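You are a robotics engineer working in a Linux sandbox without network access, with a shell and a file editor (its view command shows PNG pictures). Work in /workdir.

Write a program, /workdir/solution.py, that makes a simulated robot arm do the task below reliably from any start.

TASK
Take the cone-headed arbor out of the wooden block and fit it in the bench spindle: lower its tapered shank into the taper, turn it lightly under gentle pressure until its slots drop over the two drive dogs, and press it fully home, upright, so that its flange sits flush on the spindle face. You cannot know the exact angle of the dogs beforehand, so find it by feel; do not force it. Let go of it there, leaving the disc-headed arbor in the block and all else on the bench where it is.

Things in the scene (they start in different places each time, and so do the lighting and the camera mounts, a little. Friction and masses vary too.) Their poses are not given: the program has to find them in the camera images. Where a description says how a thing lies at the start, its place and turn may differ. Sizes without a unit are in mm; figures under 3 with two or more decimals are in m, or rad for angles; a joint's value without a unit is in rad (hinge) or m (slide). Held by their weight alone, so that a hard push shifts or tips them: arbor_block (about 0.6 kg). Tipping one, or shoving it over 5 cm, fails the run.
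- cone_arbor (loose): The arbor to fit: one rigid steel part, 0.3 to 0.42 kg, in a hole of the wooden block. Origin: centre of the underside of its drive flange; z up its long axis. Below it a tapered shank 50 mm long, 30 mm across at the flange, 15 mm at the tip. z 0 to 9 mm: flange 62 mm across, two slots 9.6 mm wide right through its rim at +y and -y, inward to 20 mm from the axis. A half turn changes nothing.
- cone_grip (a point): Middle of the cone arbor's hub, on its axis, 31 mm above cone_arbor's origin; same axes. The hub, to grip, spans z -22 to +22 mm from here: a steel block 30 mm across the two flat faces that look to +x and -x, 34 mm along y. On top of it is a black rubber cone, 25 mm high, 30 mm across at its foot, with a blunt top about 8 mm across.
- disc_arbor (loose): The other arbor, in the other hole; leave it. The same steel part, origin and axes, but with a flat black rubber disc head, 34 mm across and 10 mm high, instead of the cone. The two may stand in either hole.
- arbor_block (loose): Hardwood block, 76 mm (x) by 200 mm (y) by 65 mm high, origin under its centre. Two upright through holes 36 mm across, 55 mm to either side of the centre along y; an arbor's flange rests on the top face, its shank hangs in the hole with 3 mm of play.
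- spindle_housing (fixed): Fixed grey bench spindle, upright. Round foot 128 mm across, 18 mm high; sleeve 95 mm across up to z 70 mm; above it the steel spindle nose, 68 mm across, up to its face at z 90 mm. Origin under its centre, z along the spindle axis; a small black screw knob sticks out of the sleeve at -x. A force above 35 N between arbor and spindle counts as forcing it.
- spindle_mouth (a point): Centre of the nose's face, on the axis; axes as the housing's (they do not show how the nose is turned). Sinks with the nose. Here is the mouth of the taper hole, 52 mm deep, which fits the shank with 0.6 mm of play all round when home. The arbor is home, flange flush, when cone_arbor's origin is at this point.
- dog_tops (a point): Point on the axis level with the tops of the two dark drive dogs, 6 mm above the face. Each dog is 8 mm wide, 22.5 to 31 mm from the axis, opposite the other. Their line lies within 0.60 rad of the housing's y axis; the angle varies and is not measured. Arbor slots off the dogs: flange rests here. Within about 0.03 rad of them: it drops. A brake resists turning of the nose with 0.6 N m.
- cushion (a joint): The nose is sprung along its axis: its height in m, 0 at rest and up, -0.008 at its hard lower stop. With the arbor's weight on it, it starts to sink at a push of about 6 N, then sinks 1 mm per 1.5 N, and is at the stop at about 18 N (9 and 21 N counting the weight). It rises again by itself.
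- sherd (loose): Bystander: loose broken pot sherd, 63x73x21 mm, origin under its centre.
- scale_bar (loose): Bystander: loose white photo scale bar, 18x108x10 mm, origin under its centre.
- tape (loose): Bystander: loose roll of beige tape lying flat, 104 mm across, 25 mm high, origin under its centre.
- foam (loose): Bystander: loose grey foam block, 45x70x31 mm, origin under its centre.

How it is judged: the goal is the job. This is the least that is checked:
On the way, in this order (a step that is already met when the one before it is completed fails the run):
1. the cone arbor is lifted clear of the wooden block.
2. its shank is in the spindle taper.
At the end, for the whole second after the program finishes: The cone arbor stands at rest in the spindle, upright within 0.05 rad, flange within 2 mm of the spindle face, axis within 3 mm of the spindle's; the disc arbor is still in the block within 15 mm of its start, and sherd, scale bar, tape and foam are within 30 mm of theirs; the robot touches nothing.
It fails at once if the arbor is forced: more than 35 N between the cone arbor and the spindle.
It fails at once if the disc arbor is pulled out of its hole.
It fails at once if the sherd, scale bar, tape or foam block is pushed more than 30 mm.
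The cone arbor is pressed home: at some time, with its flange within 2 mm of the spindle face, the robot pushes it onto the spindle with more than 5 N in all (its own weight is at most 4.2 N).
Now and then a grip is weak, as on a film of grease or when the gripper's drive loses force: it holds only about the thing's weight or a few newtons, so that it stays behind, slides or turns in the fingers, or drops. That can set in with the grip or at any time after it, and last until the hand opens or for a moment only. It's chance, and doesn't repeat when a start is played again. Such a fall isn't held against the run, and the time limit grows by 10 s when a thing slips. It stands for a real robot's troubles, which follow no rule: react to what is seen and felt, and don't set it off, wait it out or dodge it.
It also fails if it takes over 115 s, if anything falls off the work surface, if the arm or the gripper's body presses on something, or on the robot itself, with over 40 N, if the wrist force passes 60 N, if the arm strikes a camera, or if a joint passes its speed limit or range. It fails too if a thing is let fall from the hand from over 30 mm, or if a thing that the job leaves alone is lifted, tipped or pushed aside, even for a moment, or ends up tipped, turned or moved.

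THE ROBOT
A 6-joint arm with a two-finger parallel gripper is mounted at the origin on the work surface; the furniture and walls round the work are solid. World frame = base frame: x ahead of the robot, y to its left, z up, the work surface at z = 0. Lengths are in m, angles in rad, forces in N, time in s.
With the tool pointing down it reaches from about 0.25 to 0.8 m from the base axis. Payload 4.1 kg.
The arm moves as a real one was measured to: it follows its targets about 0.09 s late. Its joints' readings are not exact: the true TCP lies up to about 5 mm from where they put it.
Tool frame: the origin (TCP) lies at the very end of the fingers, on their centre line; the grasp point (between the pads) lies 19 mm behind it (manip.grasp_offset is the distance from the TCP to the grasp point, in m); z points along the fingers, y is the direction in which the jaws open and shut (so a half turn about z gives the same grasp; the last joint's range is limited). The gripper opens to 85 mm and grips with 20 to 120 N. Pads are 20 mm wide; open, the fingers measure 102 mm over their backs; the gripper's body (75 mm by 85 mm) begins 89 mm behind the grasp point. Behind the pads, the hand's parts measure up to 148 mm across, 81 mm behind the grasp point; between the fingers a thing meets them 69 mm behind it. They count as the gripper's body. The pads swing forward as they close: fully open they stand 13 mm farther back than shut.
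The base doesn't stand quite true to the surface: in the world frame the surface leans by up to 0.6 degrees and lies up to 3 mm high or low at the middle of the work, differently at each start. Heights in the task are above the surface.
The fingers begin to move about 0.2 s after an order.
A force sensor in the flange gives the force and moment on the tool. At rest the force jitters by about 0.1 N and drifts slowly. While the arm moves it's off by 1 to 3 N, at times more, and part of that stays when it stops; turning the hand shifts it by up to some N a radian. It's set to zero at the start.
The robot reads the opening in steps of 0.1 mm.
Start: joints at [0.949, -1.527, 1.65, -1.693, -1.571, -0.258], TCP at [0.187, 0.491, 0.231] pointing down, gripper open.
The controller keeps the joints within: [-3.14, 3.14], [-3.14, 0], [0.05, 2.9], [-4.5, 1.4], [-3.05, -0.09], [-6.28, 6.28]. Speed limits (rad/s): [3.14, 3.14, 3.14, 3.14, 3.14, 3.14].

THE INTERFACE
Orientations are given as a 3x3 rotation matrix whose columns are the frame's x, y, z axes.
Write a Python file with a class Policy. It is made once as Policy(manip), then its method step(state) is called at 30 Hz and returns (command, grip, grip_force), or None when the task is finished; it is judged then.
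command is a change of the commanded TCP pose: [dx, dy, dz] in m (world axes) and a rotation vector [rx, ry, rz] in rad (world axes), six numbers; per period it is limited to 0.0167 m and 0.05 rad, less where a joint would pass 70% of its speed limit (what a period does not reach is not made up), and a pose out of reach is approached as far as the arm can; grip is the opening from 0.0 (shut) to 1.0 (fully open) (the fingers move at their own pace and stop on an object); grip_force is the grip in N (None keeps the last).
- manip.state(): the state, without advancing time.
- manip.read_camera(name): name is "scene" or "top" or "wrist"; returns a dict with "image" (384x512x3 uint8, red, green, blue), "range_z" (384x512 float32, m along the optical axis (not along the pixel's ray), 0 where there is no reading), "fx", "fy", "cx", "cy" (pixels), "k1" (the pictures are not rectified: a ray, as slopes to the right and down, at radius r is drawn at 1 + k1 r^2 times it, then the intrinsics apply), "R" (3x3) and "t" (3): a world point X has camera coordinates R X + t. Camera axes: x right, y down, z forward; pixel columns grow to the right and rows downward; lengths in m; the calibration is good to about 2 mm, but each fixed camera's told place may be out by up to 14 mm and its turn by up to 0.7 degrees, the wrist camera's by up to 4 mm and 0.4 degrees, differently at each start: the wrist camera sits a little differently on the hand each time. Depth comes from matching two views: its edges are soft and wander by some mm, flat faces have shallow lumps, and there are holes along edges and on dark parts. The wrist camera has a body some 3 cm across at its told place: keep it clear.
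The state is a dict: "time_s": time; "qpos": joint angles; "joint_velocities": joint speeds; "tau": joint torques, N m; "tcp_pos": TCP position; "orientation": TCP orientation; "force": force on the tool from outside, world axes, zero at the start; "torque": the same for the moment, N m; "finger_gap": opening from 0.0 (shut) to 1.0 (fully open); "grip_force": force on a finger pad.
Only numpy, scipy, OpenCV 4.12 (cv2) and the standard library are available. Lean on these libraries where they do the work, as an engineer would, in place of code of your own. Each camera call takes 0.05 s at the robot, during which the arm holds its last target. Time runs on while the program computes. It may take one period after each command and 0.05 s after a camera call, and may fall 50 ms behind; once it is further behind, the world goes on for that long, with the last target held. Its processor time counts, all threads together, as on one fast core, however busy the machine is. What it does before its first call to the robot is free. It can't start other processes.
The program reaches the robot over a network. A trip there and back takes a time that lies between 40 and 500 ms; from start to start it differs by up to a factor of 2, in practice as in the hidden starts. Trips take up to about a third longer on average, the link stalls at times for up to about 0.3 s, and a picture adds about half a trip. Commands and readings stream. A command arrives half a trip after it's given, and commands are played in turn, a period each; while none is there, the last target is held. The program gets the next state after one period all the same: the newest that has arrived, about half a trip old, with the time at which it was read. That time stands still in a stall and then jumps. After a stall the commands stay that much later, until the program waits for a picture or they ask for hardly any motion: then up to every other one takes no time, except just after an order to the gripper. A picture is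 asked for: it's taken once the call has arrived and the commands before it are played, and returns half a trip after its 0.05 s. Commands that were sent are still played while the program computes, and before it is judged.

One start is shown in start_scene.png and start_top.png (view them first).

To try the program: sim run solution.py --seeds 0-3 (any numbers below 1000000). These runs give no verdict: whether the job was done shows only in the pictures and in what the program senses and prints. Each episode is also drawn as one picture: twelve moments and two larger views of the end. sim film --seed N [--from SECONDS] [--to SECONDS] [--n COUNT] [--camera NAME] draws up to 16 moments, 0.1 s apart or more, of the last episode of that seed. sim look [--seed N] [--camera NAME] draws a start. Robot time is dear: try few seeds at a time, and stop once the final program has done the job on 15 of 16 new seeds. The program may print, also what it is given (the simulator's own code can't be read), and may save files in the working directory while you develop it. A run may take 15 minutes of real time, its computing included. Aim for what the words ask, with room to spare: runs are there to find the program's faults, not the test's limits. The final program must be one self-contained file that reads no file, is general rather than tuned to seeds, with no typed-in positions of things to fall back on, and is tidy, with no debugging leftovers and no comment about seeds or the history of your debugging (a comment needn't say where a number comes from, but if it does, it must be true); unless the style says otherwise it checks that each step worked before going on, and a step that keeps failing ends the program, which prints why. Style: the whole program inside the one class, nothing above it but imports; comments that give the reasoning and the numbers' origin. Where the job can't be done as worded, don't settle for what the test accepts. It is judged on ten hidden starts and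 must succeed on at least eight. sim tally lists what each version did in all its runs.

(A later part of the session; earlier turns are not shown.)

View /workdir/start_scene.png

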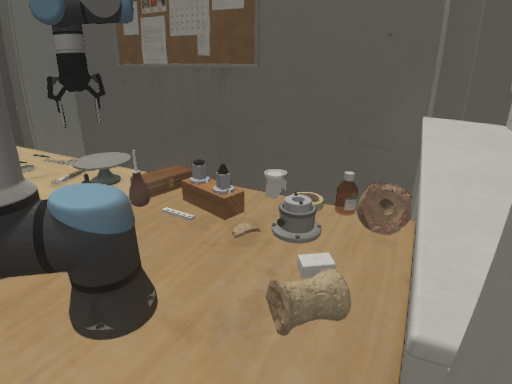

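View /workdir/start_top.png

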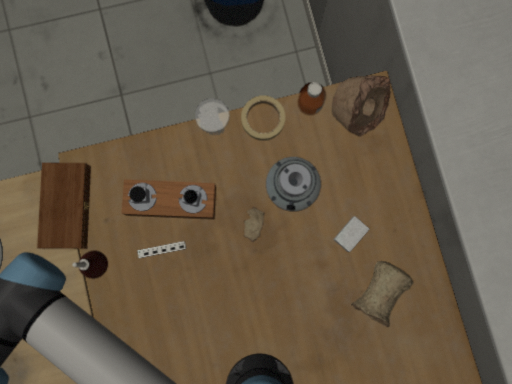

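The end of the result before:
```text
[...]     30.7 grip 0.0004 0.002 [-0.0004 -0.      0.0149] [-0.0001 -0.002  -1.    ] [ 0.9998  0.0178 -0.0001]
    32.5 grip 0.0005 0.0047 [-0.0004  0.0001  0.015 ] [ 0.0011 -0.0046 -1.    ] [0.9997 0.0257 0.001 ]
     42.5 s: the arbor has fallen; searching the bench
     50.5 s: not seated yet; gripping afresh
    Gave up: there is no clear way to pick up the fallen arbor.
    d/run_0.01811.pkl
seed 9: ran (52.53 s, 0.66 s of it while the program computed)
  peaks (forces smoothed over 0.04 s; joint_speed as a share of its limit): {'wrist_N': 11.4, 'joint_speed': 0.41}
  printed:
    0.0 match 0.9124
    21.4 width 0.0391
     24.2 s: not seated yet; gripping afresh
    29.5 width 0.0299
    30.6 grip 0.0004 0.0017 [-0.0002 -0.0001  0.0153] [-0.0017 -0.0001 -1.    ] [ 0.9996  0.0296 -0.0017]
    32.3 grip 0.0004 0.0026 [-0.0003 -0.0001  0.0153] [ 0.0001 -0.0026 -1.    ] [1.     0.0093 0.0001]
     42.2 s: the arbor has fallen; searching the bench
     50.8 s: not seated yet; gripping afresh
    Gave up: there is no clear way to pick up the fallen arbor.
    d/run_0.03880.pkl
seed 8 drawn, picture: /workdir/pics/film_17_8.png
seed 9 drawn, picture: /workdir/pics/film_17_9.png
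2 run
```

```bash
cd /workdir; python3 - <<'E'
import pickle,numpy as np,cv2
np.set_printoptions(precision=4, suppress=True, linewidth=170)
ims=[]
for f in ('d/run_0.01811.pkl','d/run_0.03880.pkl'):
  d=pickle.load(open(f,'rb'))
  for n in d['notes']:
    if n[1] in('fit','trace','plan'): print(*n)
  ims.append(np.hstack([c['image'][...,::-1] for c in (d['pics'][5],d['pics'][-2],d['pics'][-1])]))
L=d['log']; print(L[(L[:,0]>20.2)&(L[:,0]<21.9)][:,[0,3,7,8,9,10,13,14,15]])
cv2.imwrite('m.png',np.vstack(ims))
E
```

View /workdir/m.png

```text
15.2 fit 5112 3485.067014633102 [0.4585 0.1357 0.0667] [-0.0018 -0.008   1.    ] -3.0286954929187893
15.2 trace 80 [-1.1597  0.0584  1.4029] -0.5338128805160522
15.2 trace 81 [0.0844 1.1643 0.5766] -0.7919096946716309
20.6 fit 20069 7045.250762444827 [-0.0009  0.0001  0.0248] [ 0.0216 -0.0032 -0.9998] -3.140543751590795
25.4 fit 5197 3890.741050849521 [0.4584 0.1334 0.067 ] [-0.0064  0.0144  0.9999] 1.701906109548692
25.4 trace 82 [0.1564 0.5446 0.5237] -0.7982613444328308
25.4 trace 81 [ 0.5133 -0.1287  0.8655] -0.539782702922821
30.7 fit 20445 7290.261954808908 [-0.001  -0.      0.0149] [ 0.0229 -0.002  -0.9997] 0.017825647383497
30.7 trace 66 [0.0555 0.1588 0.3382] -0.8359989523887634
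32.4667 fit 9280 7275.265844991262 [-0.001   0.0001  0.015 ] [ 0.0241 -0.0046 -0.9997] 0.02573470047555146
32.4667 trace 65 [-0.0286  0.0256  0.4538] -0.7897378206253052
50.5083 fit 3995 3071.013446363888 [ 0.3061 -0.1641  0.0332] [-0.284  -0.9187 -0.2744] -1.8942936344084405
50.5083 fit 3995 3071.0134465095252 [ 0.3061 -0.1641  0.0332] [-0.284  -0.9187 -0.2744] -1.8942936511502402
15.6833 fit 5303 3436.7500223327334 [0.4336 0.1034 0.0673] [0.0036 0.0157 0.9999] -2.95058945525548
15.6833 trace 83 [-0.4055 -0.3859 -2.1189] -0.5041172504425049
15.6833 trace 74 [-0.311   0.4367  5.0078] -0.7179567813873291
24.1667 fit 5281 3966.9269475346355 [0.4349 0.103  0.0676] [-0.0168  0.0059  0.9998] 1.9513748422482522
24.1667 trace 82 [-0.225   0.2374  0.7092] -0.6638064980506897
24.1667 trace 68 [0.2316 0.163  0.5843] -0.5717970728874207
30.5583 fit 20128 7743.137920333184 [-0.0008 -0.0001  0.0153] [ 0.0213 -0.0001 -0.9998] 0.029649308301077364
30.5583 trace 66 [0.147  0.0684 0.8877] -0.750053882598877
32.2833 fit 9620 7513.028627062107 [-0.0009 -0.0001  0.0153] [ 0.0231 -0.0026 -0.9997] 0.009285757991111239
32.2833 trace 66 [0.1903 0.0255 0.2697] -0.6979133486747742
50.7833 fit 4484 3146.459227367424 [ 0.3915 -0.025   0.034 ] [-0.5021  0.816  -0.2865] 2.118365003004857
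50.7833 fit 4484 3146.4592308868223 [ 0.3915 -0.025   0.034 ] [-0.5021  0.816  -0.2865] 2.1183650411344193
[[20.2083  0.083   3.2479 -3.4168  3.1069 -0.1233  0.0191  0.7001  0.    ]
 [20.2417  0.0829  3.2479 -3.1558  3.3419 -0.491   0.0169  0.7001  0.    ]
 [20.275   0.0827  3.2479 -3.2813  3.428  -0.29    0.0137  0.7001  0.    ]
 [20.3     0.0825  3.2479 -3.4483  3.3279 -0.4203  0.0124  0.7001  0.    ]
 [20.3333  0.0823  3.2479 -3.1804  3.5013 -0.5059  0.021   0.7001  0.    ]
 [20.3667  0.0822  3.2479 -3.5962  3.182  -0.1572 -0.0048  0.7001  0.    ]
 [20.4     0.0821  3.2479 -3.7387  3.3294 -0.0317  0.0133  0.7001  0.    ]
 [20.4417  0.0821  3.2479 -3.596   3.5673 -0.0893  0.0117  0.7001  0.    ]
 [20.4667  0.0821  3.2479 -3.6088  3.3238 -0.1785  0.0089  0.7001  0.    ]
 [20.5083  0.0821  3.2479 -3.3251  3.2215 -0.0662  0.008   0.7001  0.    ]
 [20.5417  0.0821  3.2479 -3.5159  3.1409  0.0155  0.004   0.7001  0.    ]
 [20.5667  0.0821  3.2479 -3.6455  3.3017 -0.1234  0.0028  0.7001  0.    ]
 [20.6     0.0821  3.2479 -3.7055  3.1618 -0.2122  0.0056  0.7001  0.    ]
 [20.6417  0.0821  3.2479 -3.6413  3.2872 -0.1383  0.0119  0.7001  0.    ]
 [20.675   0.0821  3.2479 -3.4011  3.205  -0.1241  0.012   0.7001  0.    ]
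 [20.7083  0.0821  3.2479 -3.6985  3.1816 -0.0204  0.0123  0.7001  0.    ]
 [20.7417  0.0821  3.2479 -3.6592  3.3186 -0.0172  0.0085  0.7001  0.    ]
 [20.775   0.0821  3.2479 -3.5361  3.2832 -0.1834  0.0057  0.7001  0.    ]
 [20.8083  0.0821  3.2479 -3.5813  3.0203 -0.2521  0.0137  0.7001  0.    ]
 [20.8417  0.0821  3.2479 -3.4308  3.3405 -0.0699  0.0042  0.7001  0.    ]
 [20.875   0.0821  3.2479 -3.7409  3.3975 -0.1661  0.0102  0.7001  0.    ]
 [20.9083  0.0821  3.2479 -3.6607  3.2947  0.1458  0.0095  0.7001  0.    ]
 [20.9417  0.0821  3.2479 -3.6447  3.2721 -0.0904  0.0155  0.7001  0.    ]
 [20.975   0.0821  3.2479 -3.2961  3.1869  0.1913  0.0058  0.7001  0.    ]
 [21.      0.0821  3.2479 -3.5296  3.4174 -0.2344  0.0116  0.6707  0.    ]
 [21.025   0.0821  3.2479 -3.6689  3.2221 -0.4344  0.0038  0.6308  0.    ]
 [21.075   0.0821  3.2479 -3.5127  3.2171 -0.3527  0.0072  0.5424  0.    ]
 [21.1083  0.0821  3.2479 -3.6037  3.1332 -0.2225  0.0176  0.4852  0.0296]
 [21.1417  0.0824  3.2479 -7.1109  3.7149 21.567   0.0575  0.435  50.0471]
 [21.175   0.0827  3.2479 -4.3318  3.5742  7.0829  0.015   0.4315 54.8933]
 [21.2083  0.0827  3.2479 -4.0533  3.5749  7.6514  0.0129  0.4315 54.9987]
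 [21.2417  0.0827  3.2479 -4.1304  3.664   8.0113  0.0032  0.4315 55.0168]
 [21.2583  0.0827  3.2479 -3.9421  3.5519  8.207   0.0104  0.4315 55.0199]
 [21.3083  0.0827  3.2479 -4.1845  3.6302  8.1104  0.0131  0.4315 55.0243]
 [21.3417  0.0827  3.2479 -4.0603  3.5562  8.274   0.0056  0.4315 55.0246]
 [21.375   0.0827  3.2479 -3.8893  3.4062  7.7435  0.0104  0.4315 55.0246]
 [21.4083  0.0827  3.2479 -3.924   3.9276  7.8138  0.0042  0.4315 55.0246]
 [21.4417  0.0827  3.2479 -4.079   3.8391  7.7754  0.0079  0.4315 55.0248]
 [21.4667  0.0827  3.2479 -4.0902  3.8486  7.9675  0.0148  0.4315 55.025 ]
 [21.5     0.0827  3.2479 -4.0241  3.8367  7.8869  0.0095  0.4315 55.0251]
 [21.5417  0.0827  3.2479 -3.9754  3.5594  7.8166  0.0106  0.4315 55.0249]
 [21.575   0.0827  3.2479 -3.8794  3.8037  7.8995  0.0091  0.4315 55.0246]
 [21.6083  0.0827  3.2479 -3.8424  3.6844  7.898   0.0076  0.4315 55.0252]
 [21.6417  0.0827  3.2479 -3.8712  3.9222  7.9334  0.0048  0.4315 55.025 ]
 [21.6667  0.0827  3.2479 -3.9171  3.6811  8.1195 -0.0005  0.4315 55.0246]
 [21.7083  0.0827  3.2479 -4.0132  3.9279  7.9832  0.0104  0.4315 55.0246]
 [21.7333  0.0827  3.2479 -4.1676  3.7543  7.9939  0.0042  0.4315 55.0248]
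 [21.775   0.0827  3.2479 -4.1677  3.7184  8.1123  0.0101  0.4315 55.0247]
 [21.8083  0.0827  3.2479 -4.1037  3.7035  7.8962  0.0063  0.4315 55.0249]
 [21.8417  0.0827  3.2479 -3.9334  3.5437  7.9758  0.0057  0.4315 55.0248]
 [21.875   0.0824  3.2479 -3.4652  3.551  -3.7443  0.0272  0.4731  4.2932]]
```

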